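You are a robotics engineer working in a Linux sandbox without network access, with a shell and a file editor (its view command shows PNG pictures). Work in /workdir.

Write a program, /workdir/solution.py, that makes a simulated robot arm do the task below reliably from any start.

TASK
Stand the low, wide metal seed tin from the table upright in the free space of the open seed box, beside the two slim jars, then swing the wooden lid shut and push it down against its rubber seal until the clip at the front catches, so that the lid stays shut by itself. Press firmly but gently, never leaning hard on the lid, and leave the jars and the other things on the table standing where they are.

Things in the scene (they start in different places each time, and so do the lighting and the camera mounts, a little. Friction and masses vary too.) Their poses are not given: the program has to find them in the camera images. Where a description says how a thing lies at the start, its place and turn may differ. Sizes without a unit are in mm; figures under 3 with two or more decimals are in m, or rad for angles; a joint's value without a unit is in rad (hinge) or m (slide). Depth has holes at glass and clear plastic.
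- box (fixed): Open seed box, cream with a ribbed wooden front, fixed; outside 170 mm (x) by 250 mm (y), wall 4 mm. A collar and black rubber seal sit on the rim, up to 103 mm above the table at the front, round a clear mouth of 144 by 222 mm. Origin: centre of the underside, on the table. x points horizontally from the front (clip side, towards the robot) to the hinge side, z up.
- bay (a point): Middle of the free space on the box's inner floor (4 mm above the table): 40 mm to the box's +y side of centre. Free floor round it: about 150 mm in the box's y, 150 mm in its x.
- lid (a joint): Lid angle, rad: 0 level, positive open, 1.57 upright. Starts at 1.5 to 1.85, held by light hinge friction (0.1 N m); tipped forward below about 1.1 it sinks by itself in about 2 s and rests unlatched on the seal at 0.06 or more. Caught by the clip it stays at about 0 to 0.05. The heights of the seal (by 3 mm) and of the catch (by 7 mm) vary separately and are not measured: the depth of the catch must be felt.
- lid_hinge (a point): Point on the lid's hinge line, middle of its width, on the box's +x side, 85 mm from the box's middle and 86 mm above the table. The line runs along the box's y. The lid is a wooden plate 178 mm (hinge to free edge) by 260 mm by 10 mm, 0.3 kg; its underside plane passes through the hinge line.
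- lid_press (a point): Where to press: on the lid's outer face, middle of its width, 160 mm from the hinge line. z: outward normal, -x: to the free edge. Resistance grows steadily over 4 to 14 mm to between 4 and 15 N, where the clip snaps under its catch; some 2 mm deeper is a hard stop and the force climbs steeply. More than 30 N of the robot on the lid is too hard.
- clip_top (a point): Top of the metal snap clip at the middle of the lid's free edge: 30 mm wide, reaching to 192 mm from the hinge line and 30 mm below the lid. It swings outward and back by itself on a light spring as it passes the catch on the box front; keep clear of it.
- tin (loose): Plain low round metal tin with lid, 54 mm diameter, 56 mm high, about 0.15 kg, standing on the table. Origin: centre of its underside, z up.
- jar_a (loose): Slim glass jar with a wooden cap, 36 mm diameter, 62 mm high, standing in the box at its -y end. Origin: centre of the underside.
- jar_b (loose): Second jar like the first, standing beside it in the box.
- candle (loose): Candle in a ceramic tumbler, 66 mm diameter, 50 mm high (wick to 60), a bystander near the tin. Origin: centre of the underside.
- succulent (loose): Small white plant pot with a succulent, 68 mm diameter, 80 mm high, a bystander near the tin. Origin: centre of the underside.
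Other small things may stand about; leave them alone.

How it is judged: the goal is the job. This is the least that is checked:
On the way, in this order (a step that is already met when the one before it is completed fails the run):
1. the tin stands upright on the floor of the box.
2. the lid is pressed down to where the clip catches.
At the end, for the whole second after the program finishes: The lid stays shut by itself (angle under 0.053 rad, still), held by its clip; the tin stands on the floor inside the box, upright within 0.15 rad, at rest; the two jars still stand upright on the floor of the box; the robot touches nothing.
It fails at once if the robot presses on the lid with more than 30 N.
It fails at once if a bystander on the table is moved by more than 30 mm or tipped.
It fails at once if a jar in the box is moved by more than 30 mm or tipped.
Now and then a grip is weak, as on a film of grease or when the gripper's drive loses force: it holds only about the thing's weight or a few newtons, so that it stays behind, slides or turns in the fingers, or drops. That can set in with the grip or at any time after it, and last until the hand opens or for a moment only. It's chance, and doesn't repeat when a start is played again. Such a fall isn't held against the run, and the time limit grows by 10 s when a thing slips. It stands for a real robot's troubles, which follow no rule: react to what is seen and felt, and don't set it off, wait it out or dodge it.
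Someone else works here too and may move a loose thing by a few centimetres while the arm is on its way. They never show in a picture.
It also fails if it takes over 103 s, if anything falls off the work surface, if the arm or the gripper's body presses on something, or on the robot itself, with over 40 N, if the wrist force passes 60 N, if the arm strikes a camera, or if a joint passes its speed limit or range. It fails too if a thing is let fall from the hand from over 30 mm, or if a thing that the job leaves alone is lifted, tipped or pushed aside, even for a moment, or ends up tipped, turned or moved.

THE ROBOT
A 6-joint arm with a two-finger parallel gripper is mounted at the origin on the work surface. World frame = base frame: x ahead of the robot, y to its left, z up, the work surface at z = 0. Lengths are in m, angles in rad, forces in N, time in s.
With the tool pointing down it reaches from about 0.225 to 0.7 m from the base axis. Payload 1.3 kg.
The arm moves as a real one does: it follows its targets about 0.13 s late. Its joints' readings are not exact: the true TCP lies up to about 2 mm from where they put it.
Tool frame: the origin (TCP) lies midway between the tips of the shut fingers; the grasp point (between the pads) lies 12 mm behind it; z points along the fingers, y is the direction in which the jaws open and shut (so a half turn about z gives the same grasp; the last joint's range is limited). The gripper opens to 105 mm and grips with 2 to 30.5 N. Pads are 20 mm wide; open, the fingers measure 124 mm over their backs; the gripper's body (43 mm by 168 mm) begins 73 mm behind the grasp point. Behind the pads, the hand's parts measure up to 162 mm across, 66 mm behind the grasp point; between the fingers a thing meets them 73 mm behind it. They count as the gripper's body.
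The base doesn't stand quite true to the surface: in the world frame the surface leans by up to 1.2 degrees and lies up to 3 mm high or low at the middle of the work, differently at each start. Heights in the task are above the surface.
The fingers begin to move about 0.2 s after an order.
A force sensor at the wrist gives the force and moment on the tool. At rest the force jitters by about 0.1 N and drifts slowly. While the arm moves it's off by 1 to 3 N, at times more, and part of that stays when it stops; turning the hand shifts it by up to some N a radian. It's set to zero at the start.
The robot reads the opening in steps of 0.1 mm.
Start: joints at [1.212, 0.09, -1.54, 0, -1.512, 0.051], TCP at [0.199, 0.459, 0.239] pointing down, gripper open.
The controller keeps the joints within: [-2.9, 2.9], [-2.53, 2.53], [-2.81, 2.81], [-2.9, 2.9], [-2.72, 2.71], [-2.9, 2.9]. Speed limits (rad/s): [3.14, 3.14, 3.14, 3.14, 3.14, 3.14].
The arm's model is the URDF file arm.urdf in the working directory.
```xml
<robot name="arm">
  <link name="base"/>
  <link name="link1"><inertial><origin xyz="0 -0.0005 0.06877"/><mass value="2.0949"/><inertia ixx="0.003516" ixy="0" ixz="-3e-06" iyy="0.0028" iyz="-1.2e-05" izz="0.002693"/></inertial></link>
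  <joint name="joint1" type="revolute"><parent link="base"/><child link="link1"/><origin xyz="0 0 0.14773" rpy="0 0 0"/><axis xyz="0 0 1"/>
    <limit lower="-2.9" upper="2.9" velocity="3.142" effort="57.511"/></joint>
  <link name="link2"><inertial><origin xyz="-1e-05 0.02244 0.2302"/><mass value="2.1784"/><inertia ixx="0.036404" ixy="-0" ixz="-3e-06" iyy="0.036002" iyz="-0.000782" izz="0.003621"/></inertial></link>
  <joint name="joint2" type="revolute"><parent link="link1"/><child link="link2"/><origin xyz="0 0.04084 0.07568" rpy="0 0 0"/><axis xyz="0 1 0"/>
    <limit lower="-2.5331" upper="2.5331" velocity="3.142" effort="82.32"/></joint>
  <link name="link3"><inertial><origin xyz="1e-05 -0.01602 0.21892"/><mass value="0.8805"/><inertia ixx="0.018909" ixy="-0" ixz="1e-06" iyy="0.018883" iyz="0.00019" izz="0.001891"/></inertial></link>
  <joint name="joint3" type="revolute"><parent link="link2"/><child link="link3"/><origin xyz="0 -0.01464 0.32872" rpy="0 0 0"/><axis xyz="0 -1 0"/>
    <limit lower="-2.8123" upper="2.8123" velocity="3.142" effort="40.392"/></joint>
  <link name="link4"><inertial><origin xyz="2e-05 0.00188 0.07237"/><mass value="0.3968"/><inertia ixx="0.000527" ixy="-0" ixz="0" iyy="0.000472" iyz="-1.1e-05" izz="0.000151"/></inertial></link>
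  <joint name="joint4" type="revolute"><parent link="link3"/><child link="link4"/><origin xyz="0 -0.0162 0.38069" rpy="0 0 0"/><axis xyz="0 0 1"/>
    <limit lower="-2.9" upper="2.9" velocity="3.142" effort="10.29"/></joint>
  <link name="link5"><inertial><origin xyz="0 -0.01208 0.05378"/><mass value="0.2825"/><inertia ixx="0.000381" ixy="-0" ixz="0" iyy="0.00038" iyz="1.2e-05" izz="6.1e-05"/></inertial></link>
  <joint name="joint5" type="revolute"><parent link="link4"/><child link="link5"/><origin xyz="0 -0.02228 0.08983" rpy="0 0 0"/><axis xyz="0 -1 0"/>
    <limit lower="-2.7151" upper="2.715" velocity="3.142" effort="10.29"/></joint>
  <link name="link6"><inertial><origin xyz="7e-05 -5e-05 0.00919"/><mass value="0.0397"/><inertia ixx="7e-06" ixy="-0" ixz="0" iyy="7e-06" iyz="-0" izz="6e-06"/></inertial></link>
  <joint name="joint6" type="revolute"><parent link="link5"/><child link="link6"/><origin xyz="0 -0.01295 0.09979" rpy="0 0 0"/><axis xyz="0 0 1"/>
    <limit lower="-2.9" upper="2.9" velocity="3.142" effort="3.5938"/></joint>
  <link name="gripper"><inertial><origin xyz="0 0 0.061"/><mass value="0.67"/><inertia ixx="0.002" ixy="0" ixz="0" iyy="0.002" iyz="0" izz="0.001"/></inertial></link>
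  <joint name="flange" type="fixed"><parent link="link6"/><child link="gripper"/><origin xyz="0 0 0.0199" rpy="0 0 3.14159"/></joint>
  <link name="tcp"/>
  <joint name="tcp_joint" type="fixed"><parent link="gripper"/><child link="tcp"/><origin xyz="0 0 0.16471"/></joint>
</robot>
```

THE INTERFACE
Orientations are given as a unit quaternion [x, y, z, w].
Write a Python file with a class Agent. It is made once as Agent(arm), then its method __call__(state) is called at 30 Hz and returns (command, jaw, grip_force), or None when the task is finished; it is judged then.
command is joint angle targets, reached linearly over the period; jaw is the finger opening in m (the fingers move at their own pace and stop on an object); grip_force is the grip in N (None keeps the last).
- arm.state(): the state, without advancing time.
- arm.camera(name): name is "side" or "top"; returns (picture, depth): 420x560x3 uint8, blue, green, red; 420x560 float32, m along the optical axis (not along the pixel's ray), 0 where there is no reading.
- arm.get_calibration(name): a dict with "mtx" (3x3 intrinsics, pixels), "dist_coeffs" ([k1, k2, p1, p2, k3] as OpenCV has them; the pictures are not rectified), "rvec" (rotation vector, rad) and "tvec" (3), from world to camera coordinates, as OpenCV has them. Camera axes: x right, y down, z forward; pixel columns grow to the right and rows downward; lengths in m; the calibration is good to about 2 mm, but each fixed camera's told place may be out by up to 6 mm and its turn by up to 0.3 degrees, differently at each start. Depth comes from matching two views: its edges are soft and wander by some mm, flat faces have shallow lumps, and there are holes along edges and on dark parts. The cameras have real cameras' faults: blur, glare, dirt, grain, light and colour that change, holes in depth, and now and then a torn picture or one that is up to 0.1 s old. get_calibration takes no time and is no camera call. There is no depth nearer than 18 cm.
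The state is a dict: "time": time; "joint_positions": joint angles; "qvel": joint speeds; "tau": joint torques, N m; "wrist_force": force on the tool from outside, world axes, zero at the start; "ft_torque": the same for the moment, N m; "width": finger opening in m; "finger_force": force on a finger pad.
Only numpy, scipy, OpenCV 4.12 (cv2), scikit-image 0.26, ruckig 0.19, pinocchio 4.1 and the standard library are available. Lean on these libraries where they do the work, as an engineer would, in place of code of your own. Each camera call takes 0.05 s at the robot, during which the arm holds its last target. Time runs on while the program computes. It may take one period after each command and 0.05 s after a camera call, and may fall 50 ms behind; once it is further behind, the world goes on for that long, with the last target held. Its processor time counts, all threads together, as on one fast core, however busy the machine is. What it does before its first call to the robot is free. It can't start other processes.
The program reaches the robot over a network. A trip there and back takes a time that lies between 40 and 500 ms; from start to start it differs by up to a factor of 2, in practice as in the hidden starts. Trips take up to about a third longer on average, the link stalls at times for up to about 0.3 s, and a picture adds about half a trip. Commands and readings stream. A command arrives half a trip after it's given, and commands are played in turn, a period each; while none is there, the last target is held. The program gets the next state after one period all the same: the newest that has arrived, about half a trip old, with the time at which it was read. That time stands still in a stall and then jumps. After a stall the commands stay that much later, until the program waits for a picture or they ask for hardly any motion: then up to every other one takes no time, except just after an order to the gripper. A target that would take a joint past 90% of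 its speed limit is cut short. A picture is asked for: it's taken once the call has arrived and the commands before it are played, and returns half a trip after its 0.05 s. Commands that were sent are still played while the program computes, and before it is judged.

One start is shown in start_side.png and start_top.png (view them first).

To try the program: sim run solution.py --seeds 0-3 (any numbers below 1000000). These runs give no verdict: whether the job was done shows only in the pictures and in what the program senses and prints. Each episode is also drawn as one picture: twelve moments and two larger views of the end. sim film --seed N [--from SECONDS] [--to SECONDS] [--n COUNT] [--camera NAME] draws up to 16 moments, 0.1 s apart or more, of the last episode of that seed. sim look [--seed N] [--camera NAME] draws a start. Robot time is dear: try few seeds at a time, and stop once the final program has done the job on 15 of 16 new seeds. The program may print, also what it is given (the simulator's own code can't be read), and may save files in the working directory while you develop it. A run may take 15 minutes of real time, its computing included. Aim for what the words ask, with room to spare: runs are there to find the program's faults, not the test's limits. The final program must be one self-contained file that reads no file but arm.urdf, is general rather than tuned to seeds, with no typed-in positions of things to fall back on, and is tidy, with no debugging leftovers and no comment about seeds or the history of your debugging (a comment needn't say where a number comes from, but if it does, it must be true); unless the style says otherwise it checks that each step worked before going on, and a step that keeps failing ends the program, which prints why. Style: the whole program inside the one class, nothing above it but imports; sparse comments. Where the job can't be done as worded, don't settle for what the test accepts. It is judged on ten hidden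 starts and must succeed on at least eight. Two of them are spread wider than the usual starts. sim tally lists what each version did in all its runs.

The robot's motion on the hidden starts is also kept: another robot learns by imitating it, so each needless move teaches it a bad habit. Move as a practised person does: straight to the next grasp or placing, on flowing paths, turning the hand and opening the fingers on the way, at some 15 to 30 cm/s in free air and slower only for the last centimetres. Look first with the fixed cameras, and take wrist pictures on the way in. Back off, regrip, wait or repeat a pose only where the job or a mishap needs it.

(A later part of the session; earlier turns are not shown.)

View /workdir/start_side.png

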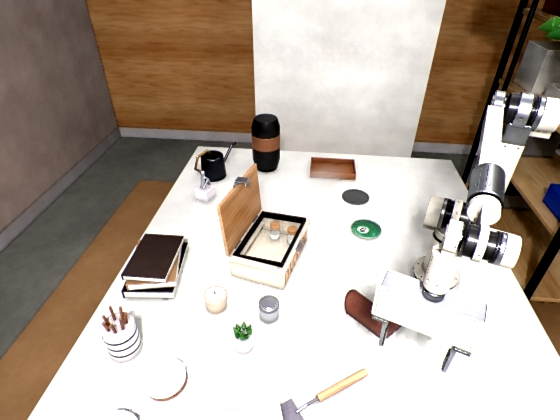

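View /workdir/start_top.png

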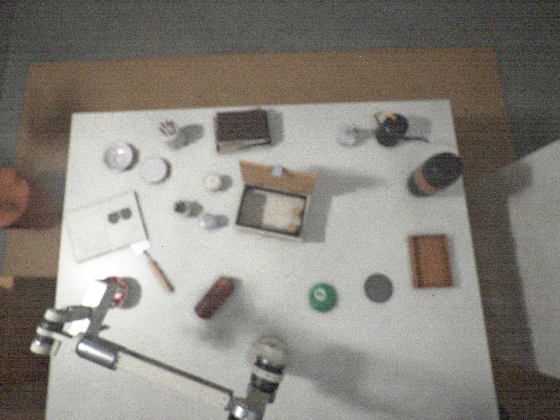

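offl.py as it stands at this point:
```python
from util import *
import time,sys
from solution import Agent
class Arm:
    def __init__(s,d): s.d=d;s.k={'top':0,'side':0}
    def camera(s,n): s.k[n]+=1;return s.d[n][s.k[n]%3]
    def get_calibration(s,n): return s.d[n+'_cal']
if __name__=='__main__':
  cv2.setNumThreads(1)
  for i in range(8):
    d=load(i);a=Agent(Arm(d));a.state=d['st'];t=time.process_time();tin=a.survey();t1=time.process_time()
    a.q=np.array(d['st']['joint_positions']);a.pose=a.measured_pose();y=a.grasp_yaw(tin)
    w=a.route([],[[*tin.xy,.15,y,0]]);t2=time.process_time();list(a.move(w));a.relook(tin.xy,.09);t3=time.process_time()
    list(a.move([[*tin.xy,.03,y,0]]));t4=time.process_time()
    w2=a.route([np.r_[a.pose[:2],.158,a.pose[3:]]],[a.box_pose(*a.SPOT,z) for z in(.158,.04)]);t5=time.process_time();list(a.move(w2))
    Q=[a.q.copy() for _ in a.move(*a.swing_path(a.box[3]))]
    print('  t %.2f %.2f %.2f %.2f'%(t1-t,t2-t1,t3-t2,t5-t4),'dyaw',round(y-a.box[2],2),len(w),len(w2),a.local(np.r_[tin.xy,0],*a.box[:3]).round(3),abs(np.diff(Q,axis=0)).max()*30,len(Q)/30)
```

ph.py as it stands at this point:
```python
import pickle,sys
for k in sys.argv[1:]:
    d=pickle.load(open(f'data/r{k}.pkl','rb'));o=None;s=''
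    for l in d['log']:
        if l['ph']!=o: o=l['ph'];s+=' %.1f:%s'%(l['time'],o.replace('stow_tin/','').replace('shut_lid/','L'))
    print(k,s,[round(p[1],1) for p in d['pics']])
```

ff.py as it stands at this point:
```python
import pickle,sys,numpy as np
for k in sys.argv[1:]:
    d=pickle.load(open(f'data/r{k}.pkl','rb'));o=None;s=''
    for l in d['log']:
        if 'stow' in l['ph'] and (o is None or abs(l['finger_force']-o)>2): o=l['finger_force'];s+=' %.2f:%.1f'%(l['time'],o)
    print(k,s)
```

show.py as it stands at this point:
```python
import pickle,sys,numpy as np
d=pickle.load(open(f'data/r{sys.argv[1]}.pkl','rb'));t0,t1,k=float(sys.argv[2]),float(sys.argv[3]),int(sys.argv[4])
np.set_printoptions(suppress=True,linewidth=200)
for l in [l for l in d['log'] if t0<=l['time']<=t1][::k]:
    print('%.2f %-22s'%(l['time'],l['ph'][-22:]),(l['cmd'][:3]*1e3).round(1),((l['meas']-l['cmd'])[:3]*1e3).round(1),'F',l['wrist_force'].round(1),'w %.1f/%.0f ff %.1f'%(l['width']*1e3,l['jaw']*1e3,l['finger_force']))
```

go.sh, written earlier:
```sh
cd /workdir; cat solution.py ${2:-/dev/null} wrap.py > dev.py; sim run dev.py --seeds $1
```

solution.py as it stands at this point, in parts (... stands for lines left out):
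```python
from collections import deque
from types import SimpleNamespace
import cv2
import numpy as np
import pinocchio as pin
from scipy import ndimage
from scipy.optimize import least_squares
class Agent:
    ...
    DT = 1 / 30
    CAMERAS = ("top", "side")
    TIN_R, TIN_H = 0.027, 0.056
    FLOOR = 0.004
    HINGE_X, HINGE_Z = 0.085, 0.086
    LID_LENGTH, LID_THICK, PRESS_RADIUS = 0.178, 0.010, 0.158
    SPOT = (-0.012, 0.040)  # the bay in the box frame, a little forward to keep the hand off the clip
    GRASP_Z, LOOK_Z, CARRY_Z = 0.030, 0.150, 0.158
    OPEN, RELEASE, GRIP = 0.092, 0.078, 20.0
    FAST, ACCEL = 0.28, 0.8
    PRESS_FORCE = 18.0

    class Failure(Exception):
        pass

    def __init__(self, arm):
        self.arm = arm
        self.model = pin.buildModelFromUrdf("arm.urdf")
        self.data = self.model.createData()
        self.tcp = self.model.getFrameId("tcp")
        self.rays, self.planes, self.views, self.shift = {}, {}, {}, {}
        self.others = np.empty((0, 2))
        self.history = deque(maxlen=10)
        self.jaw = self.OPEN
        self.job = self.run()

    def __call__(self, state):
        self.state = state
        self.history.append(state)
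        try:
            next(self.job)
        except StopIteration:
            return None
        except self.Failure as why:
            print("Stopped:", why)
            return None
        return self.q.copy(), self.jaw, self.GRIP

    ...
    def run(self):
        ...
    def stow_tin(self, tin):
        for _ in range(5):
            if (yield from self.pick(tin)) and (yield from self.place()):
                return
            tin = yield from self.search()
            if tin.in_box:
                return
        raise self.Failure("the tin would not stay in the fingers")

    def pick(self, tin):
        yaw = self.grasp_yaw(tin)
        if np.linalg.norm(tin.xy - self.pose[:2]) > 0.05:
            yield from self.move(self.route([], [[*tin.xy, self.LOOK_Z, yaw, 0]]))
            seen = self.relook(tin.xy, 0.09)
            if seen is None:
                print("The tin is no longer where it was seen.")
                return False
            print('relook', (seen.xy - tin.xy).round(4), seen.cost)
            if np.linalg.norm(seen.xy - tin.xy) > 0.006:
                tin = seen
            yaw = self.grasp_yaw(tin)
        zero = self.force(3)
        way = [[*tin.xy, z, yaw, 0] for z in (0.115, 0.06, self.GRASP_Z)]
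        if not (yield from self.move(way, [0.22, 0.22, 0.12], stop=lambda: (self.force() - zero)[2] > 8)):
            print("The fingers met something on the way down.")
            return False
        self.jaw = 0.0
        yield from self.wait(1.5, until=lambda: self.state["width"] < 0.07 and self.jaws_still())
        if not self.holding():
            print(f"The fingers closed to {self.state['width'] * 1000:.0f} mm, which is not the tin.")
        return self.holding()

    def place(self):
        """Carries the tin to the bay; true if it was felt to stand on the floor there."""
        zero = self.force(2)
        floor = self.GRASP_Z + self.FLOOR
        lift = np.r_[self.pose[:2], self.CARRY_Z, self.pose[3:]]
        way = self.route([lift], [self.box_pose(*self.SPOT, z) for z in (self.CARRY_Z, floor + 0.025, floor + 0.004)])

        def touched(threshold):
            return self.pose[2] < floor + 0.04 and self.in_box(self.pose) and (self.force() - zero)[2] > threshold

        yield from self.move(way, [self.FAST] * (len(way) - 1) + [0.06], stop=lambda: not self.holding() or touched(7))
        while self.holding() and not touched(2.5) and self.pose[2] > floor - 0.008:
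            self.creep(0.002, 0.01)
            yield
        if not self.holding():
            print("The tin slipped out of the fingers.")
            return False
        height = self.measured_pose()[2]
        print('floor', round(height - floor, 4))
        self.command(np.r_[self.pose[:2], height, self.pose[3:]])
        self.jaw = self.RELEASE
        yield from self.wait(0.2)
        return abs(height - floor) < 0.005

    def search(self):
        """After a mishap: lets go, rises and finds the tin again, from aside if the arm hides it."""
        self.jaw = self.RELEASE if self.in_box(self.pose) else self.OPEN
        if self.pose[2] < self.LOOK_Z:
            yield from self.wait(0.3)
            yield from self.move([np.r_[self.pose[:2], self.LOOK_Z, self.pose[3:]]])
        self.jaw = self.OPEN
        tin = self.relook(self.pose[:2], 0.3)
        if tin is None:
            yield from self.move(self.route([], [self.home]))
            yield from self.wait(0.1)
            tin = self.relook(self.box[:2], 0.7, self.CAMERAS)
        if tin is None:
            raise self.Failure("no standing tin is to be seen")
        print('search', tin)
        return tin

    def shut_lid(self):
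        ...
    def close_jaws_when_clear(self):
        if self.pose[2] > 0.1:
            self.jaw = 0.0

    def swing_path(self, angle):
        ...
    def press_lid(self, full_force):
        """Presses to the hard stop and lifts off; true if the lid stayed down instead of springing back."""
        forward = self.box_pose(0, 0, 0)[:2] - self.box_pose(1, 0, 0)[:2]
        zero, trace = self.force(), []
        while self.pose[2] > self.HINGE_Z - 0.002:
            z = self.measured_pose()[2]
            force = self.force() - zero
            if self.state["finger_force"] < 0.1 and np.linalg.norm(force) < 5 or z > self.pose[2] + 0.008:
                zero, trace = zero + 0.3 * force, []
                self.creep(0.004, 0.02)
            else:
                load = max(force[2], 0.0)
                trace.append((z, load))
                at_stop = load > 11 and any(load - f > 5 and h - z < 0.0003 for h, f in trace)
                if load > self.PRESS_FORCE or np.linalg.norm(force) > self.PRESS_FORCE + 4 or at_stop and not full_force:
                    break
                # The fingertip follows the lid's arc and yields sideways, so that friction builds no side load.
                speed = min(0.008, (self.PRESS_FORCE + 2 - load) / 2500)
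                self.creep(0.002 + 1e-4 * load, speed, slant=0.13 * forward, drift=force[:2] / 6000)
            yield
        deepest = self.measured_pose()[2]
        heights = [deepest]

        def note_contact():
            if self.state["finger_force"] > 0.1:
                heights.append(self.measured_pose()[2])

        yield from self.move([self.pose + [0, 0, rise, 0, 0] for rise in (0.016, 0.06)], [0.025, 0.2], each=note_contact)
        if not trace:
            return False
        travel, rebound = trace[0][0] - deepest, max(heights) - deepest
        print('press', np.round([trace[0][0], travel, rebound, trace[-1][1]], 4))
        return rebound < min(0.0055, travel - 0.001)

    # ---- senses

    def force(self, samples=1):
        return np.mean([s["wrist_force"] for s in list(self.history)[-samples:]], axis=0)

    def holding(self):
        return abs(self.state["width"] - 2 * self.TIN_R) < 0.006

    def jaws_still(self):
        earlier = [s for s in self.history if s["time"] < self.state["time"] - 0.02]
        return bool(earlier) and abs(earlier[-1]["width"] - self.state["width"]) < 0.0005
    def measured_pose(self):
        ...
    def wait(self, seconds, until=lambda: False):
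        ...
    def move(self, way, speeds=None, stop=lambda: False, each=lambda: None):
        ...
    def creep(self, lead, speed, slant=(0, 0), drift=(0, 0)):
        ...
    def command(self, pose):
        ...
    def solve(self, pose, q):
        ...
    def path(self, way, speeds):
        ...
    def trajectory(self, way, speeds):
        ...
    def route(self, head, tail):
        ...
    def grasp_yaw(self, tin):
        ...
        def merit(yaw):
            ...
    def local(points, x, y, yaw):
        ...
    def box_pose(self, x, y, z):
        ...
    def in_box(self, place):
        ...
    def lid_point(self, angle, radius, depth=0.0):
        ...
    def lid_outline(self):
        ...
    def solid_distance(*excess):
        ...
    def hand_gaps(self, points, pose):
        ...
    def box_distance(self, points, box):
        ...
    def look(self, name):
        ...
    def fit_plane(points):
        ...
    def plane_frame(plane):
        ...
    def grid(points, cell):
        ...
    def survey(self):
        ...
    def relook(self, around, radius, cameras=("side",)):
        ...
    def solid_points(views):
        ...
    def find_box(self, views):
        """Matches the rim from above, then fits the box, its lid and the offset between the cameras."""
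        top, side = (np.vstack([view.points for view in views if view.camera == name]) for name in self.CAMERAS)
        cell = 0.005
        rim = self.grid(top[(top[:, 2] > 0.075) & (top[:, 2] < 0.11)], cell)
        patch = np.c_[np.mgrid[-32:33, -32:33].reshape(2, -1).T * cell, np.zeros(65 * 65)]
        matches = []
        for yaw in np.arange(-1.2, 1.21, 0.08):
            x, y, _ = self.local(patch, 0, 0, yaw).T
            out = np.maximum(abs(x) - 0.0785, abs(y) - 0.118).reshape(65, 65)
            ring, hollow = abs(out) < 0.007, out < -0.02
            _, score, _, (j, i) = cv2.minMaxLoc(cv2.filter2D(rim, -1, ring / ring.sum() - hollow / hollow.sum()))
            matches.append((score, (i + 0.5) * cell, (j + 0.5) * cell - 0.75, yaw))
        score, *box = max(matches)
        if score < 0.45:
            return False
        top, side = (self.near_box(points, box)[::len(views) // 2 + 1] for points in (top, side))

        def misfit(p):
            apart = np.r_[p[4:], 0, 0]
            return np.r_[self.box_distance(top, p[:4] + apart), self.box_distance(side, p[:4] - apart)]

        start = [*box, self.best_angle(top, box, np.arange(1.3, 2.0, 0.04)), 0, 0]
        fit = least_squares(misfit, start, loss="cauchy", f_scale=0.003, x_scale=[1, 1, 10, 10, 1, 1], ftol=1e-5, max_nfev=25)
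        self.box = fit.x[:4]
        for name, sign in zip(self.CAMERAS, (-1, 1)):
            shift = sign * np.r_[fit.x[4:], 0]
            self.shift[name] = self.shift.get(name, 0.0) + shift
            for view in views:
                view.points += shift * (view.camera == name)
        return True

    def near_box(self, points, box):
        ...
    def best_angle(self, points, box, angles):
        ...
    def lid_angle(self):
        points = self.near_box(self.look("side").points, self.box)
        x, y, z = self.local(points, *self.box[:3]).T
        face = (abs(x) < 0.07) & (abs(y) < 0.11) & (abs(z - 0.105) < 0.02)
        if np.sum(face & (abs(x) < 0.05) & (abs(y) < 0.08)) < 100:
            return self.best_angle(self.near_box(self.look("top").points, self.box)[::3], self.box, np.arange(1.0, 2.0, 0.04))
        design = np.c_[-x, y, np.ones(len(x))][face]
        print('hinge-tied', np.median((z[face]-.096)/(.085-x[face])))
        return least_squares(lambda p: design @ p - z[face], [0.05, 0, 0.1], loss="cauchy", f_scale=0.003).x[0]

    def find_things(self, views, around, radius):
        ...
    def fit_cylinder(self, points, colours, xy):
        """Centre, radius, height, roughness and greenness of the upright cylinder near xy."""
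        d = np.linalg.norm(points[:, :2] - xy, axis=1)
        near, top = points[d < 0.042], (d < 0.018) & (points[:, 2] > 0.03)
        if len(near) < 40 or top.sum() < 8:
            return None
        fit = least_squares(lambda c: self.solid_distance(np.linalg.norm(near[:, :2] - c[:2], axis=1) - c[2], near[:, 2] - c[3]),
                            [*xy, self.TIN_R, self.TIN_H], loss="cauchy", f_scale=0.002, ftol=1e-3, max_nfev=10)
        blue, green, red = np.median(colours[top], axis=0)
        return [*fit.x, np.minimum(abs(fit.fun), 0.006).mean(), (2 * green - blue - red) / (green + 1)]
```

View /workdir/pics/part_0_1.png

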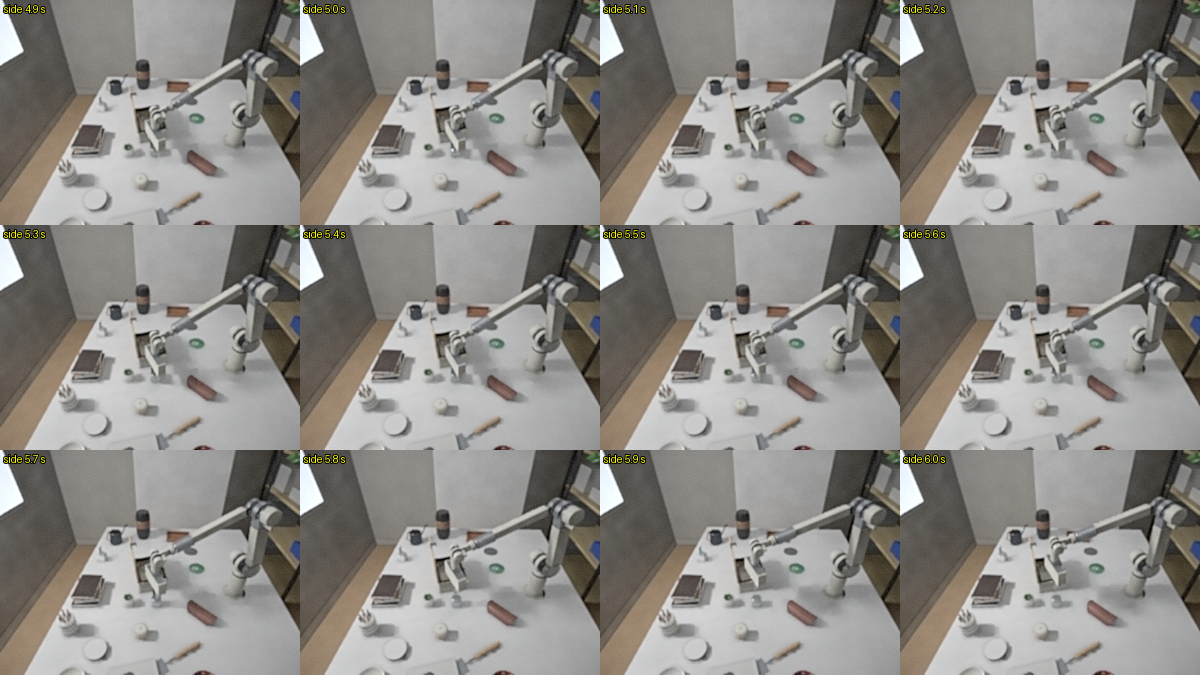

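```bash
cd /workdir; python - <<'E'
s=open('solution.py').read()
def rep(a,b):
    global s
    assert s.count(a)==1,a
    s=s.replace(a,b)
rep("    OPEN, RELEASE, GRIP = 0.092, 0.078, 20.0\n","    OPEN, RELEASE = 0.092, 0.078\n    GRIP, FULL_GRIP = 15.0, 30.0\n")
rep("        self.jaw = self.OPEN\n        self.job","        self.jaw, self.grip = self.OPEN, self.GRIP\n        self.job")
rep("self.jaw, self.GRIP\n","self.jaw, self.grip\n")
rep("self.rays, self.planes, self.views, self.shift = {}, {}, {}, {}","self.rays, self.planes, self.shift = {}, {}, {}")
a=s.index("        self.jaw = 0.0\n        yield from self.wait(1.5");b=s.index("    def search(self)")
s=s[:a]+'''        return (yield from self.close_on_tin())

    def close_on_tin(self):
        self.jaw, self.grip, self.slipped = 0.0, self.GRIP, False
        yield from self.wait(1.5, until=lambda: self.state["width"] < 0.07 and self.jaws_still())
        self.unloaded = self.force(2)
        if not self.holding():
            print(f"The fingers closed to {self.state['width'] * 1000:.0f} mm, which is not the tin.")
        return self.holding()

    def place(self):
        """Carries the tin to the bay; true if it was felt to stand on the floor there."""
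        grasp, floor = self.pose, self.GRASP_Z + self.FLOOR
        lift = np.r_[grasp[:2], self.CARRY_Z, grasp[3:]]
        tail = [self.box_pose(*self.SPOT, z) for z in (self.CARRY_Z, floor + 0.025, floor + 0.004)]

        def over_start():
            return np.linalg.norm(self.pose[:2] - grasp[:2]) < 0.005

        def landing():
            return self.pose[2] < floor + 0.035 and self.in_box(self.pose)

        def halt():
            if self.slipped and (over_start() or landing()):
                return True
            return not self.holding() or landing() and self.support() > 7

        way = self.route([lift], tail)
        yield from self.move(way, [self.FAST] * (len(way) - 1) + [0.06], stop=halt, each=self.mind_grip)
        if over_start() and self.holding():
            print("The grip is weak: putting the tin down again.")
            yield from self.move([grasp + [0, 0, 0.004, 0, 0]], [0.08], stop=lambda: not self.holding() or self.support() > 7)
        height = yield from self.set_down()
        return height is not None and self.in_box(self.pose) and abs(height - floor) < 0.007

    def set_down(self):
        """Lowers the tin until it is borne and lets go; gives the hand's height there, or None if the tin is lost."""
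        while self.holding() and self.support() < 2.5 and self.pose[2] > self.GRASP_Z - 0.008:
            self.creep(0.003, 0.012)
            yield
        if not self.holding():
            print("The tin slipped out of the fingers.")
            return None
        height = self.measured_pose()[2]
        print('floor', round(height - .034, 4))
        self.command(np.r_[self.pose[:2], height, self.pose[3:]])
        self.jaw = self.RELEASE
        yield from self.wait(0.27)
        return height

    def mind_grip(self):
        """Squeezes harder for as long as the pad force falls short."""
        if self.state["finger_force"] < 0.8 * self.GRIP:
            self.grip, self.slipped = self.FULL_GRIP, True
        elif self.state["finger_force"] > 0.9 * self.FULL_GRIP:
            self.grip = self.GRIP

'''+s[b:]
rep('''            if (yield from self.pick(tin)) and (yield from self.place()):
                return
            tin = yield from self.search()
''','''            gripped = yield from self.pick(tin)
            if gripped and (yield from self.place()):
                return
            tin = yield from self.search()
''')
rep('''    def holding(self):''','''    def support(self):
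        """Upward force on the hand, over what it was with the tin gripped and still standing."""
        return (self.force() - self.unloaded)[2]

    def holding(self):''')
rep('''min(0.008, (self.PRESS_FORCE + 2 - load) / 2500)
                self.creep(0.002 + 1e-4 * load, speed, slant=0.13 * forward, drift=force[:2] / 6000)''','''min(0.008, (self.PRESS_FORCE + 3 - load) / 2800)
                self.creep(0.0035 + 8e-5 * load, speed, slant=0.2 * forward, drift=force[:2] / 4000)''')
rep("self.creep(0.004, 0.02)","self.creep(0.0045, 0.02)")
rep('''        fit = least_squares(misfit, start, loss="cauchy", f_scale=0.003, x_scale=[1, 1, 10, 10, 1, 1], ftol=1e-5, max_nfev=25)
        self.box = fit.x[:4]''','''        fit = self.robust_fit(misfit, start)
        self.box = fit[:4]''')
rep("np.r_[fit.x[4:], 0]","np.r_[fit[4:], 0]")
rep('''least_squares(lambda p: design @ p - z[face], [0.05, 0, 0.1], loss="cauchy", f_scale=0.003).x[0]''','''self.robust_fit(lambda p: design @ p - z[face], [0.05, 0, 0.1])[0]''')
a=s.index("        fit = least_squares(lambda c:")
s=s[:a]+'''
        def misfit(c):
            return self.solid_distance(np.linalg.norm(near[:, :2] - c[:2], axis=1) - c[2], near[:, 2] - c[3])

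        fit = self.robust_fit(misfit, [*xy, self.TIN_R, self.TIN_H], scale=0.002)
        blue, green, red = np.median(colours[top], axis=0)
        return [*fit, np.minimum(abs(misfit(fit)), 0.006).mean(), (2 * green - blue - red) / (green + 1)]

    @staticmethod
    def robust_fit(misfit, start, scale=0.003):
        def damped(p):
            r = misfit(p) / scale
            return np.sign(r) * np.sqrt(np.log1p(r**2))

        return least_squares(damped, start, x_scale="jac", ftol=1e-5, max_nfev=15).x
'''
# a tin put back on the table is gripped again where it stands
rep('''            print("The grip is weak: putting the tin down again.")
            yield from self.move([grasp + [0, 0, 0.004, 0, 0]], [0.08], stop=lambda: not self.holding() or self.support() > 7)
        height = yield from self.set_down()
        return height is not None and self.in_box(self.pose) and abs(height - floor) < 0.007
''','''            print("The grip is weak: putting the tin down to grip it afresh.")
            yield from self.move([grasp + [0, 0, 0.004, 0, 0]], [0.08], stop=lambda: not self.holding() or self.support() > 7)
        height = yield from self.set_down()
        if height is None:
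            return "lost"
        if not self.in_box(self.pose):
            return "put back"
        return "placed" if abs(height - floor) < 0.007 else "unsure"
''')
rep('''"""Carries the tin to the bay; true if it was felt to stand on the floor there."""''','''"""Carries the tin to the bay and tells how that went; "placed" means it was felt to stand on the floor."""''')
rep('''            gripped = yield from self.pick(tin)
            if gripped and (yield from self.place()):
                return
''','''            outcome = (yield from self.place()) if (yield from self.pick(tin)) else "missed"
            if outcome == "placed":
                return
            if outcome == "put back":
                yield from self.wait(1.0, until=lambda: self.state["width"] > 0.065)
                tin = SimpleNamespace(xy=self.pose[:2])
                continue
''')
rep('''    def pick(self, tin):
        yaw = self.grasp_yaw(tin)
''','''    def pick(self, tin):
        if self.pose[2] < self.TIN_H:
            yield from self.move([np.r_[self.pose[:2], self.GRASP_Z, self.pose[3:]]], [0.1])
            return (yield from self.close_on_tin())
        yaw = self.grasp_yaw(tin)
''')
open('solution.py','w').write(s)
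E
OMP_NUM_THREADS=1 python offl.py; bash go.sh 5-12
```

```text
box [ 0.463 -0.102 -0.345  1.776] [0.0034 0.0025 0.    ] [([0.507, 0.158], 0.2), ([0.52, 0.321], 11.6), ([0.629, 0.155], 34.7)]
  things [([0.508, 0.16], 0.5)]
  t 0.44 0.00 0.02 0.00 dyaw 0.0 1 3 [-0.046  0.26   0.   ] 1.266635192180141 3.533333333333333
box [ 0.513 -0.077  0.265  1.663] [-0.0036  0.0059  0.    ] [([0.468, 0.138], 0.3), ([0.522, 0.337], 11.9), ([0.247, 0.534], 17.7)]
  things [([0.464, 0.141], 2.7)]
  t 0.45 0.00 0.02 0.00 dyaw 0.8 1 4 [0.012 0.219 0.   ] 1.264454726023383 3.3666666666666667
box [ 0.436 -0.281 -0.291  1.55 ] [-0.0009 -0.0037  0.    ] [([0.572, 0.342], 0.2), ([0.513, 0.206], 14.9), ([0.634, 0.222], 59.7)]
  things [([0.571, 0.339], 1.4)]
  t 0.42 0.00 0.02 0.00 dyaw 0.0 1 3 [-0.049  0.636  0.   ] 1.2134830029698196 3.2333333333333334
box [ 0.545 -0.108  0.026  1.592] [ 0.0001 -0.0021  0.    ] [([0.647, 0.294], 0.2), ([0.521, 0.378], 10.6), ([0.449, 0.213], 48.9)]
  things [([0.646, 0.293], 0.5)]
  t 0.46 0.00 0.02 0.00 dyaw 0.0 1 4 [0.112 0.399 0.   ] 1.4210253743689727 3.3
box [ 0.475 -0.043 -0.312  1.589] [-0.0007  0.0003  0.    ] [([0.515, 0.321], 0.1), ([0.672, 0.249], 15.3), ([0.528, 0.211], 37.2)]
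  things [([0.514, 0.32], 0.1)]
  t 0.43 0.00 0.02 0.00 dyaw 0.0 1 3 [-0.074  0.358  0.   ] 1.1937607214879709 3.2666666666666666
box [ 0.534 -0.104 -0.16   1.527] [0.0027 0.001  0.    ] [([0.564, 0.14], 0.4), ([0.515, 0.393], 9.9), ([0.422, 0.229], 43.3)]
  things [([0.567, 0.139], 0.4)]
  t 0.47 0.00 0.02 0.00 dyaw 0.0 1 3 [-0.008  0.245  0.   ] 1.401144743208338 3.2333333333333334
box [ 0.41  -0.243 -0.104  1.632] [ 0.     -0.0037  0.    ] [([0.531, 0.26], 0.8), ([0.55, 0.366], 11.5), ([0.628, 0.139], 57.8)]
  things [([0.532, 0.259], 0.1)]
  t 0.46 0.00 0.02 0.00 dyaw 0.5 1 3 [0.068 0.513 0.   ] 1.0968997578470008 3.3333333333333335
box [ 0.521 -0.006 -0.253  1.8  ] [-0.0025 -0.0021  0.    ] [([0.562, 0.258], 0.0), ([0.458, 0.232], 8.2), ([0.249, 0.525], 25.9)]
  things [([0.562, 0.254], 1.2)]
  t 0.44 0.00 0.02 0.00 dyaw 0.0 1 3 [-0.026  0.265  0.   ] 1.534297374721988 3.566666666666667
seed 5: ran (20.32 s, 0.51 s of it while the program computed)
  peaks (forces smoothed over 0.04 s; joint_speed as a share of its limit): {'wrist_N': 19.18, 'joint_speed': 0.43}
  printed:
    box [ 0.534 -0.104 -0.163  1.526] [0.0028 0.001  0.    ] [([0.565, 0.141], 1.2), ([0.515, 0.393], 10.7), ([0.422, 0.23], 40.6)]
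      things [([0.568, 0.14], 0.5)]
    relook [ 0.0037 -0.0004] 0.5303370240691491
    floor 0.0005
    press [1.10600e-01 1.40000e-02 2.60000e-03 1.75983e+01]
    hinge-tied 0.0061374143404288786
    angle 0.03191848265795764
    Done: the tin is in the box and the clip holds the lid.
    KEY 147513
seed 6: ran (18.88 s, 0.49 s of it while the program computed)
  peaks (forces smoothed over 0.04 s; joint_speed as a share of its limit): {'wrist_N': 20.09, 'joint_speed': 0.34}
  printed:
    box [ 0.41  -0.242 -0.103  1.632] [-0.0005 -0.0031  0.    ] [([0.531, 0.26], 0.3), ([0.551, 0.367], 15.0), ([0.628, 0.14], 55.0)]
      things [([0.531, 0.26], 0.2)]
    relook [ 0.0007 -0.0001] 0.19301358446652564
    floor -0.0011
    press [1.07500e-01 7.80000e-03 1.90000e-03 1.22799e+01]
    hinge-tied 0.0433765414403871
    angle 0.05444692970052172
    Done: the tin is in the box and the clip holds the lid.
    KEY 346849
seed 7: ran (24.58 s, 0.45 s of it while the program computed)
  peaks (forces smoothed over 0.04 s; joint_speed as a share of its limit): {'wrist_N': 17.7, 'joint_speed': 0.48}
  printed:
    box [ 0.523 -0.004 -0.201  1.793] [ 0.0023 -0.0001  0.    ] [([0.561, 0.258], 0.0), ([0.458, 0.23], 8.0), ([0.251, 0.529], 25.7)]
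      things [([0.565, 0.256], 0.9)]
    relook [ 0.004  -0.0015] 0.864235587062318
    The grip is weak: putting the tin down to grip it afresh.
    floor -0.0099
    floor -0.0013
    press [1.1280e-01 1.4200e-02 2.7000e-03 1.6892e+01]
    hinge-tied 0.011112930303873286
    angle 0.024613001555054335
    Done: the tin is in the box and the clip holds the lid.
    KEY 511239
seed 8: ran (19.14 s, 0.46 s of it while the program computed)
  peaks (forces smoothed over 0.04 s; joint_speed as a share of its limit): {'wrist_N': 17.69, 'joint_speed': 0.34}; upsets: ['tin was moved 16 mm at 3.5 s']
  printed:
    box [ 0.454 -0.096  0.159  1.654] [0.0003 0.0053 0.    ] [([0.616, 0.173], 0.3), ([0.42, 0.204], 12.0), ([0.473, 0.315], 36.9)]
      things [([0.622, 0.189], 0.5)]
    relook [0.0053 0.0153] 0.46949441959322163
    floor -0.001
    press [1.06100e-01 7.90000e-03 2.70000e-03 1.17577e+01]
    hinge-tied 0.036254544389836385
    angle 0.026968988190840988
    Done: the tin is in the box and the clip holds the lid.
    KEY 287610
seed 9: ran (19.52 s, 0.4 s of it while the program computed)
  peaks (forces smoothed over 0.04 s; joint_speed as a share of its limit): {'wrist_N': 19.84, 'joint_speed': 0.61}; upsets: ['tin was moved 22 mm at 3.7 s']
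  printed:
    box [ 0.567 -0.164  0.161  1.828] [ 0.0008 -0.0003  0.    ] [([0.688, 0.112], 0.1), ([0.514, 0.339], 9.6), ([0.435, 0.23], 39.4)]
      things [([0.666, 0.102], 0.0)]
    relook [-0.0216 -0.0098] 0.018172189293322576
    floor 0.0004
    press [1.1410e-01 1.0400e-02 2.7000e-03 1.5045e+01]
    hinge-tied 0.029440787953891948
    angle 0.03361554942117984
    Done: the tin is in the box and the clip holds the lid.
    KEY 204258
seed 10: ran (19.79 s, 0.51 s of it while the program computed)
  peaks (forces smoothed over 0.04 s; joint_speed as a share of its limit): {'wrist_N': 19.46, 'joint_speed': 0.56}
  printed:
    box [ 0.53  -0.179 -0.26   1.81 ] [-0.     -0.0033  0.    ] [([0.572, 0.133], 0.1), ([0.47, 0.251], 16.0), ([0.538, 0.321], 19.7)]
      things [([0.572, 0.133], 0.1)]
    relook [0.0003 0.0003] 0.08597599937056007
    floor 0.0008
    press [1.08000e-01 9.80000e-03 2.30000e-03 1.40745e+01]
    hinge-tied 0.03166694594034683
    angle -0.00019736562283139642
    Done: the tin is in the box and the clip holds the lid.
    KEY 312214
seed 11: ran (23.58 s, 0.51 s of it while the program computed)
  peaks (forces smoothed over 0.04 s; joint_speed as a share of its limit): {'wrist_N': 19.23, 'joint_speed': 0.33}
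  printed:
    box [ 0.379 -0.268 -0.335  1.552] [-0.0011  0.0001  0.    ] [([0.478, 0.245], 0.1), ([0.657, 0.164], 8.3), ([0.417, 0.169], 25.3)]
      things [([0.481, 0.242], 0.6)]
    relook [ 0.0031 -0.0026] 0.5949908121419641
    floor -0.0068
    press [1.11400e-01 1.54000e-02 2.70000e-03 1.77154e+01]
    hinge-tied 0.002759060093650282
    angle 0.011046039180502468
    Done: the tin is in the box and the clip holds the lid.
    KEY 871531
seed 12: ran (18.92 s, 0.45 s of it while the program computed)
  peaks (forces smoothed over 0.04 s; joint_speed as a share of its limit): {'wrist_N': 19.62, 'joint_speed': 0.47}
  printed:
    box [ 0.554 -0.056 -0.236  1.56 ] [0.0001 0.001  0.    ] [([0.386, 0.288], 0.4), ([0.651, 0.23], 10.7), ([0.255, 0.539], 35.7)]
      things [([0.385, 0.288], 1.3)]
    relook [-0.0011 -0.0001] 1.3374171710836555
    floor 0.0004
    press [1.10000e-01 1.11000e-02 2.70000e-03 1.43999e+01]
    hinge-tied 0.02335133692033633
    angle 0.03252657579201313
    Done: the tin is in the box and the clip holds the lid.
    KEY 825762
seed 5 drawn, picture: /workdir/pics/film_21_5.png
seed 6 drawn, picture: /workdir/pics/film_21_6.png
seed 7 drawn, picture: /workdir/pics/film_21_7.png
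seed 8 drawn, picture: /workdir/pics/film_21_8.png
seed 9 drawn, picture: /workdir/pics/film_21_9.png
seed 10 drawn, picture: /workdir/pics/film_21_10.png
seed 11 drawn, picture: /workdir/pics/film_21_11.png
seed 12 drawn, picture: /workdir/pics/film_21_12.png
8 run
```

```bash
cd /workdir; python ph.py 147513 346849 511239 287610 204258 312214 871531 825762;python ff.py 147513 346849 511239 287610 204258 312214 871531 825762; python - <<'E'
import pickle,numpy as np
for k,t,xy in(('680656',3.2,(.572,.343)),('685080',2.5,(.645,.295)),('287610',3.5,(.616,.173)),('204258',3.7,(.688,.112))):
    d=pickle.load(open(f'data/r{k}.pkl','rb'));T=[l['time'] for l in d['log']];M=np.array([l['meas'][:3] for l in d['log']])
    for dt in(-.05,.05):
        p=np.array([np.interp(t+dt,T,M[:,i]) for i in range(3)]);print(k,p.round(3),np.linalg.norm(p[:2]-xy).round(3),np.linalg.norm(p-[*xy,.028]).round(3),d['pics'][4][1])
E
python show.py 871531 4.7 5.6 2;python show.py 871531 8 13 5; python show.py 511239 4.9 10.5 3
```

```text
147513  0.0:pick/move 5.0:pick/close_on_tin/wait 5.7:place/move 7.7:place/set_down 8.7:place/set_down/wait 9.0:Lmove 12.2:Lpress_lid 17.8:Lpress_lid/move 18.7: [0.1, 0.5, 0.8, 1.0, 4.1, 19.0]
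346849  0.0:pick/move 4.4:pick/close_on_tin/wait 5.0:place/move 8.1:place/set_down 9.3:place/set_down/wait 9.5:Lmove 12.9:Lpress_lid 16.2:Lpress_lid/move 17.1: [0.2, 0.5, 0.7, 0.9, 3.5, 17.5]
511239  0.0:pick/move 4.8:pick/close_on_tin/wait 5.4:place/move 5.8:place/set_down 7.7:place/set_down/wait 7.9:wait 8.1:pick/move 8.4:pick/close_on_tin/wait 8.9:place/move 11.0:place/set_down 12.5:place/set_down/wait 12.8:Lmove 16.3:Lpress_lid 21.9:Lpress_lid/move 22.9: [0.2, 0.5, 0.7, 0.9, 3.8, 23.2]
287610  0.0:pick/move 5.0:pick/close_on_tin/wait 5.7:place/move 8.6:place/set_down 9.7:place/set_down/wait 9.9:Lmove 13.3:Lpress_lid 16.5:Lpress_lid/move 17.5: [0.2, 0.4, 0.7, 0.9, 4.1, 17.8]
204258  0.0:pick/move 5.3:pick/close_on_tin/wait 5.9:place/move 8.4:place/set_down 9.4:place/set_down/wait 9.7:Lmove 13.3:Lpress_lid 16.9:Lpress_lid/move 17.9: [0.2, 0.5, 0.7, 0.9, 4.3, 18.2]
312214  0.0:pick/move 5.2:pick/close_on_tin/wait 6.1:place/move 8.4:place/set_down 9.5:place/set_down/wait 9.8:Lmove 13.4:Lpress_lid 17.2:Lpress_lid/move 18.1: [0.2, 0.5, 0.8, 1.1, 4.3, 18.4]
871531  0.0:pick/move 4.7:pick/close_on_tin/wait 5.4:place/move 8.5:place/set_down 10.5:place/set_down/wait 10.8:Lmove 14.1:Lpress_lid 20.9:Lpress_lid/move 21.9: [0.2, 0.5, 0.8, 1.1, 3.7, 22.2]
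825762  0.0:pick/move 4.6:pick/close_on_tin/wait 5.2:place/move 7.8:place/set_down 8.9:place/set_down/wait 9.1:Lmove 12.4:Lpress_lid 16.3:Lpress_lid/move 17.3: [0.2, 0.4, 0.8, 1.0, 3.7, 17.6]
147513  0.00:0.0 5.58:15.1
346849  0.00:0.0 5.02:15.0
511239  0.00:0.0 5.33:15.0 5.53:8.4 5.56:3.2 8.03:0.0 8.83:15.0
287610  0.00:0.0 5.61:15.0
204258  0.00:0.0 5.91:15.0
312214  0.00:0.0 6.03:15.0
871531  0.00:0.0 5.38:15.0
825762  0.00:0.0 5.22:15.0
680656 [0.468 0.376 0.175] 0.109 0.183 3.8833
680656 [0.489 0.369 0.17 ] 0.087 0.167 3.8833
685080 [0.427 0.374 0.196] 0.232 0.287 3.575
685080 [0.45  0.366 0.191] 0.208 0.264 3.575
287610 [0.521 0.238 0.17 ] 0.115 0.183 4.0833
287610 [0.542 0.224 0.166] 0.089 0.164 4.0833
204258 [0.589 0.18  0.171] 0.12 0.186 4.35
204258 [0.611 0.165 0.167] 0.094 0.167 4.35
4.72 pick/close_on_tin/wait [478.1 244.6  30. ] [ 0.8  0.6 31. ] F [-1.7  0.6 -1. ] w 92.0/0 ff 0.0
4.78 pick/close_on_tin/wait [478.1 244.6  30. ] [ 0.7  0.6 21.9] F [-0.7  0.7 -0.3] w 92.0/0 ff 0.0
4.86 pick/close_on_tin/wait [478.1 244.6  30. ] [ 0.6  0.5 12.2] F [-0.2  0.6  0. ] w 92.0/0 ff 0.0
4.92 pick/close_on_tin/wait [478.1 244.6  30. ] [0.3 0.2 5.7] F [-0.3  0.3 -0.5] w 92.0/0 ff 0.0
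4.99 pick/close_on_tin/wait [478.1 244.6  30. ] [0.1 0.1 2.1] F [-0.3 -0.3 -0.2] w 92.0/0 ff 0.0
5.06 pick/close_on_tin/wait [478.1 244.6  30. ] [0.1 0.1 0.7] F [-0.8  0.1  0.2] w 92.0/0 ff 0.0
5.12 pick/close_on_tin/wait [478.1 244.6  30. ] [0.3 0.2 0.6] F [-0.8  0.4  0.4] w 92.0/0 ff 0.0
5.19 pick/close_on_tin/wait [478.1 244.6  30. ] [0.5 0.3 0.6] F [-0.5  0.4  0.3] w 87.0/0 ff 0.0
5.26 pick/close_on_tin/wait [478.1 244.6  30. ] [0.5 0.3 0.6] F [-0.5  0.3  0.3] w 74.5/0 ff 0.0
5.31 pick/close_on_tin/wait [478.1 244.6  30. ] [0.4 0.2 0.5] F [-0.6  0.2  0.2] w 63.7/0 ff 0.0
5.38 pick/close_on_tin/wait [478.1 244.6  30. ] [0.4 0.  0.3] F [-0.6  0.2  0.8] w 53.5/0 ff 15.0
5.46 stow_tin/place/move    [478.1 244.6  30.9] [ 0.4  0.  -0.6] F [-0.7  0.2  0.5] w 53.5/0 ff 15.0
5.52 stow_tin/place/move    [478.1 244.6  34.3] [ 0.4  0.  -4. ] F [-0.6  0.3  0.7] w 53.5/0 ff 15.0
5.57 stow_tin/place/move    [478.1 244.6  41.4] [  0.4   0.  -11.1] F [-0.5  0.3  0.2] w 53.2/0 ff 15.3
8.03 stow_tin/place/move    [ 380.6 -226.5   76.4] [ 3.4 22.2 74.1] F [-1.  -0.7 -0.6] w 53.2/0 ff 15.0
8.19 stow_tin/place/move    [ 380.6 -226.5   51.2] [ 2.3  1.4 72.8] F [-0.4 -0.6 -0.8] w 53.2/0 ff 15.0
8.36 stow_tin/place/move    [ 380.6 -226.5   40.7] [ 0.6 -0.7 41. ] F [-0.9 -0.7 -1.9] w 53.2/0 ff 15.0
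8.53 tow_tin/place/set_down [ 380.6 -226.5   38. ] [ 0.1 -0.4 17.2] F [-0.5 -0.  -2.3] w 53.2/0 ff 15.0
8.65 tow_tin/place/set_down [ 380.6 -226.5   37.9] [ 0.6 -0.4  7.6] F [-0.4  0.4 -0.8] w 53.2/0 ff 15.0
8.84 tow_tin/place/set_down [ 380.6 -226.5   36.6] [ 0.3 -0.1  2.4] F [-0.7  0.4 -0.9] w 53.2/0 ff 15.0
9.03 tow_tin/place/set_down [ 380.6 -226.5   35.5] [ 0.4 -0.2  2.9] F [-0.7  0.3 -0.9] w 53.2/0 ff 15.0
9.19 tow_tin/place/set_down [ 380.6 -226.5   33.9] [ 0.1 -0.1  2.6] F [-0.4  0.2 -0.8] w 53.2/0 ff 15.0
9.36 tow_tin/place/set_down [ 380.6 -226.5   32.6] [-0.  -0.   2.8] F [-0.5  0.6 -1.1] w 53.2/0 ff 15.0
9.53 tow_tin/place/set_down [ 380.6 -226.5   31.3] [ 0.  -0.1  2.6] F [-0.6  0.5 -1. ] w 53.2/0 ff 15.0
9.68 tow_tin/place/set_down [ 380.6 -226.5   30.5] [ 0.5 -0.3  2.9] F [-0.7  1.1  1.6] w 53.2/0 ff 15.0
9.85 tow_tin/place/set_down [ 380.6 -226.5   29.5] [ 0.7 -0.4  2.7] F [-0.4  1.   2. ] w 53.2/0 ff 15.0
10.02 tow_tin/place/set_down [ 380.6 -226.5   28.2] [ 0.4 -0.3  2.8] F [-0.6 -0.1  1.8] w 53.2/0 ff 15.0
10.18 tow_tin/place/set_down [ 380.6 -226.5   27. ] [ 0.2 -0.2  2.7] F [-0.8 -0.1  2. ] w 53.2/0 ff 15.0
10.36 tow_tin/place/set_down [ 380.6 -226.5   25.5] [-0.  -0.   2.7] F [-0.6 -0.2  1.8] w 53.2/0 ff 15.0
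10.50 in/place/set_down/wait [ 380.6 -226.5   27.2] [-0. -0.  0.] F [-1.4  0.5  4.1] w 53.2/78 ff 15.0
10.66 in/place/set_down/wait [ 380.6 -226.5   27.2] [ 0.4 -0.2 -0. ] F [-3.2  2.2 10.7] w 53.2/78 ff 15.0
10.84 shut_lid/move          [ 380.6 -226.5   29.4] [ 0.7 -0.4 -2.3] F [-2.9  1.9 11.8] w 53.2/78 ff 15.0
11.02 shut_lid/move          [ 380.6 -226.5   49.3] [ -0.4   0.2 -23.1] F [-0.5  0.4  0.1] w 70.4/78 ff 0.0
11.19 shut_lid/move          [ 380.6 -226.5   90.2] [ -2.9   1.5 -63.5] F [-0.6  0.8 -0.6] w 77.8/78 ff 0.0
11.36 shut_lid/move          [ 380.6 -226.5  136.8] [ -3.7   1.8 -90.3] F [-0.6  0.6  0.1] w 78.1/0 ff 0.0
11.52 shut_lid/move          [ 382.6 -226.8  183.4] [ -4.7   1.4 -98.6] F [-0.9  0.9 -0.3] w 78.1/0 ff 0.0
11.68 shut_lid/move          [ 396.1 -229.   227.8] [-17.3   3.1 -96.4] F [ 0.5  0.2 -1.1] w 73.1/0 ff 0.0
11.85 shut_lid/move          [ 420.9 -233.3  266.9] [-39.6   6.  -89. ] F [-1.8  0.4  0.5] w 38.4/0 ff 0.0
12.03 shut_lid/move          [ 457.6 -242.9  291.7] [-62.1  12.7 -63.7] F [-1.   1.6  1.8] w 3.5/0 ff 0.0
12.19 shut_lid/move          [ 495.1 -255.7  292.3] [-74.9  20.8 -24.4] F [-0.4  1.7 -0.4] w 0.4/0 ff 0.0
12.34 shut_lid/move          [ 509.8 -260.8  270.9] [-56.9  17.1  20.4] F [-1.5  0.6  0.3] w 0.4/0 ff 0.0
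12.51 shut_lid/move          [ 503.4 -258.6  245.2] [-13.7   2.7  48.2] F [-0.6 -0.8  0.7] w 0.4/0 ff 0.0
12.68 shut_lid/move          [ 477.7 -249.8  242.5] [ 29.3 -12.1  32. ] F [-0.3  0.2  0.5] w 0.4/0 ff 0.0
12.86 shut_lid/move          [ 448.9 -242.6  239.2] [ 52.  -16.2   5.3] F [ 0.1  0.6 -0.6] w 0.4/0 ff 0.0
4.90 pick/close_on_tin/wait [561.5 257.6  30. ] [ 0.2 -0.6  4.8] F [-0.7 -1.3 -0.3] w 92.0/0 ff 0.0
4.98 pick/close_on_tin/wait [561.5 257.6  30. ] [ 0.1 -0.7  1.1] F [-0.1 -0.7  0.3] w 92.0/0 ff 0.0
5.09 pick/close_on_tin/wait [561.5 257.6  30. ] [ 0.5 -0.5  0.4] F [-0.3 -0.7  0.4] w 92.0/0 ff 0.0
5.19 pick/close_on_tin/wait [561.5 257.6  30. ] [ 0.6 -0.5  0.4] F [-0.2 -1.   0.2] w 81.1/0 ff 0.0
5.29 pick/close_on_tin/wait [561.5 257.6  30. ] [ 0.6 -0.5  0.4] F [-0.4 -1.   0.1] w 60.0/0 ff 0.0
5.39 stow_tin/place/move    [561.5 257.6  30.9] [ 0.6 -0.4 -0.5] F [-0.2 -1.2  0.7] w 53.2/0 ff 15.0
5.49 stow_tin/place/move    [561.5 257.6  37.4] [ 0.6 -0.3 -7. ] F [-0.1 -1.3  0.8] w 53.2/0 ff 15.0
5.60 stow_tin/place/move    [561.5 257.6  40.6] [  0.3  -0.2 -10.4] F [-0.1 -1.   0.1] w 53.4/0 ff 2.3
5.67 stow_tin/place/move    [561.5 257.6  35.8] [ 0.1 -0.1 -5.7] F [ 0.2 -0.8 -0.2] w 53.4/0 ff 2.2
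5.79 stow_tin/place/move    [561.5 257.6  34. ] [-2.6 -1.3 -2.3] F [-0.4 -0.8 -0.1] w 53.4/0 ff 2.2
5.90 tow_tin/place/set_down [561.5 257.6  32.8] [-2.5 -1.2  1.6] F [-0.3 -0.9  0.1] w 53.4/0 ff 2.2
5.98 tow_tin/place/set_down [561.5 257.6  31.7] [-1.8 -0.8  2.7] F [-0.6 -1.4 -0.1] w 53.4/0 ff 2.2
6.10 tow_tin/place/set_down [561.5 257.6  31.4] [-0.7 -0.3  3. ] F [-0.7 -1.2  0.1] w 53.4/0 ff 2.2
6.18 tow_tin/place/set_down [561.5 257.6  31.3] [-0.1  0.   3. ] F [-0.5 -0.9 -0.2] w 53.4/0 ff 2.2
6.30 tow_tin/place/set_down [561.5 257.6  31.2] [0.5 0.3 3. ] F [-0.6 -1.2  0.5] w 53.4/0 ff 2.2
6.39 tow_tin/place/set_down [561.5 257.6  30.7] [0.5 0.3 2.7] F [-0.3 -0.9  0.3] w 53.4/0 ff 2.2
6.49 tow_tin/place/set_down [561.5 257.6  29.9] [0.4 0.3 2.7] F [-0.2 -0.4  0.5] w 53.4/0 ff 2.2
6.59 tow_tin/place/set_down [561.5 257.6  29.2] [0.3 0.2 2.8] F [-0.1 -0.6  0.3] w 53.4/0 ff 2.2
6.70 tow_tin/place/set_down [561.5 257.6  28.4] [0.3 0.2 2.7] F [-0.2 -0.8  0.5] w 53.4/0 ff 2.2
6.79 tow_tin/place/set_down [561.5 257.6  27.7] [0.4 0.2 2.8] F [-0.3 -1.1  0.4] w 53.4/0 ff 2.2
6.89 tow_tin/place/set_down [561.5 257.6  27. ] [0.5 0.3 2.8] F [-0.2 -1.2  0.2] w 53.4/0 ff 2.2
7.00 tow_tin/place/set_down [561.5 257.6  26.3] [0.7 0.3 2.8] F [-0.4 -1.3  0.3] w 53.4/0 ff 2.2
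7.09 tow_tin/place/set_down [561.5 257.6  25.8] [0.9 0.4 2.8] F [-0.4 -1.2  0.2] w 53.4/0 ff 2.2
7.18 tow_tin/place/set_down [561.5 257.6  25.2] [1.  0.5 2.9] F [-0.2 -1.4  0.4] w 53.4/0 ff 2.2
7.29 tow_tin/place/set_down [561.5 257.6  24.6] [1.  0.5 2.8] F [ 0.1 -0.8  0.5] w 53.4/0 ff 2.2
7.40 tow_tin/place/set_down [561.5 257.6  23.7] [0.6 0.5 2.7] F [-0.1 -0.6  0.1] w 53.4/0 ff 2.2
7.49 tow_tin/place/set_down [561.5 257.6  22.9] [0.3 0.4 2.7] F [ 0.1 -0.5  0.3] w 53.4/0 ff 2.2
7.57 tow_tin/place/set_down [561.5 257.6  22.2] [0.2 0.3 2.8] F [-0.1 -0.7  0.6] w 53.4/0 ff 2.2
7.70 in/place/set_down/wait [561.5 257.6  24.1] [ 0.   0.2 -0.3] F [ 0.  -0.4  0.4] w 53.4/78 ff 2.2
7.79 in/place/set_down/wait [561.5 257.6  24.1] [-0.   0.2 -1.1] F [ 0.1 -0.6  0.3] w 53.4/78 ff 2.2
7.88 in/place/set_down/wait [561.5 257.6  24.1] [-0.1  0.1 -1.7] F [-0.2 -0.7  0.1] w 53.4/78 ff 2.2
7.99 stow_tin/wait          [561.5 257.6  24.1] [-0.2  0.1 -1.7] F [-0.1 -0.9  0.4] w 53.4/78 ff 2.2
8.10 stow_tin/pick/move     [561.5 257.6  24.4] [-0.5 -0.1 -1.9] F [-0.1 -0.8  0.1] w 65.7/78 ff 0.0
8.19 stow_tin/pick/move     [561.5 257.6  27.7] [-0.6 -0.1 -5.3] F [-0.3 -0.9  0. ] w 76.1/78 ff 0.0
8.29 stow_tin/pick/move     [561.5 257.6  30. ] [-0.7 -0.2 -7.5] F [-0.  -1.2 -0.1] w 77.8/78 ff 0.0
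8.40 pick/close_on_tin/wait [561.5 257.6  30. ] [-1.2 -0.4 -7.5] F [-0.2 -0.9 -0.1] w 77.9/0 ff 0.0
8.48 pick/close_on_tin/wait [561.5 257.6  30. ] [-1.9 -0.8 -6.4] F [-0.2 -0.7 -0.2] w 78.1/0 ff 0.0
8.59 pick/close_on_tin/wait [561.5 257.6  30. ] [-2.  -0.8 -3.7] F [-0.1 -0.6  0.2] w 78.1/0 ff 0.0
8.69 pick/close_on_tin/wait [561.5 257.6  30. ] [-1.5 -0.5 -2.1] F [-0.1 -1.  -0.2] w 77.2/0 ff 0.0
8.80 pick/close_on_tin/wait [561.5 257.6  30. ] [-0.9 -0.2 -1.1] F [-0.3 -1.  -0.2] w 58.7/0 ff 0.0
8.89 stow_tin/place/move    [561.5 257.6  30.9] [-0.8 -0.2 -1.9] F [-0.1 -0.8 -1.4] w 53.2/0 ff 15.0
8.99 stow_tin/place/move    [561.5 257.6  37.4] [-0.8 -0.1 -8.4] F [-0.2 -0.7 -1.2] w 53.2/0 ff 15.0
9.09 stow_tin/place/move    [561.5 257.6  52.1] [ -0.6  -0.  -22.8] F [-0.  -0.6 -1.5] w 53.2/0 ff 15.0
9.18 stow_tin/place/move    [561.5 257.6  74.7] [ -0.7  -0.1 -44.1] F [ 0.2 -0.7 -1.9] w 53.2/0 ff 15.0
9.29 stow_tin/place/move    [561.4 257.3 102.3] [ -1.    0.2 -65. ] F [-0.  -1.1 -2.4] w 53.2/0 ff 15.0
9.39 stow_tin/place/move    [560.4 251.9 128.5] [  0.1   5.8 -76.6] F [-0.4 -0.3 -2.1] w 53.2/0 ff 15.0
9.49 stow_tin/place/move    [557.7 238.  146.7] [  3.1  20.  -72.6] F [-0.8 -1.4 -1.5] w 53.2/0 ff 15.0
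9.59 stow_tin/place/move    [553.3 215.4 156.2] [  7.7  42.4 -55.2] F [-0.8  0.7 -1.8] w 53.2/0 ff 15.0
9.70 stow_tin/place/move    [548.1 188.2 158. ] [ 12.4  63.8 -29.2] F [-0.3  0.4 -0.8] w 53.2/0 ff 15.0
9.79 stow_tin/place/move    [542.8 160.7 158. ] [ 17.   79.5 -10.4] F [ 0.2  0.8 -0.5] w 53.2/0 ff 15.0
9.90 stow_tin/place/move    [537.5 133.2 158. ] [18.9 83.5  1.7] F [ 0.7 -1.2 -0.5] w 53.2/0 ff 15.0
9.99 stow_tin/place/move    [532.1 105.7 158. ] [18.8 86.   4.1] F [ 0.9 -0.3 -1.1] w 53.2/0 ff 15.0
10.09 stow_tin/place/move    [526.9  78.4 157.2] [18.6 85.4  4.9] F [ 0.1 -0.9 -1.8] w 53.2/0 ff 15.0
10.17 stow_tin/place/move    [522.5  56.  149.9] [18.9 87.  12.3] F [-0.6 -1.  -0.9] w 53.2/0 ff 15.0
10.28 stow_tin/place/move    [520.   42.8 133.8] [15.3 67.9 28.4] F [-0.4  0.1 -0.9] w 53.2/0 ff 15.0
10.38 stow_tin/place/move    [519.1  38.1 108.6] [11.4 45.6 52.7] F [-1.  -1.8 -0. ] w 53.2/0 ff 15.0
10.49 stow_tin/place/move    [519.   37.9  82. ] [ 7.4 21.6 72.2] F [-0.1 -2.1 -0.2] w 53.2/0 ff 15.0
```

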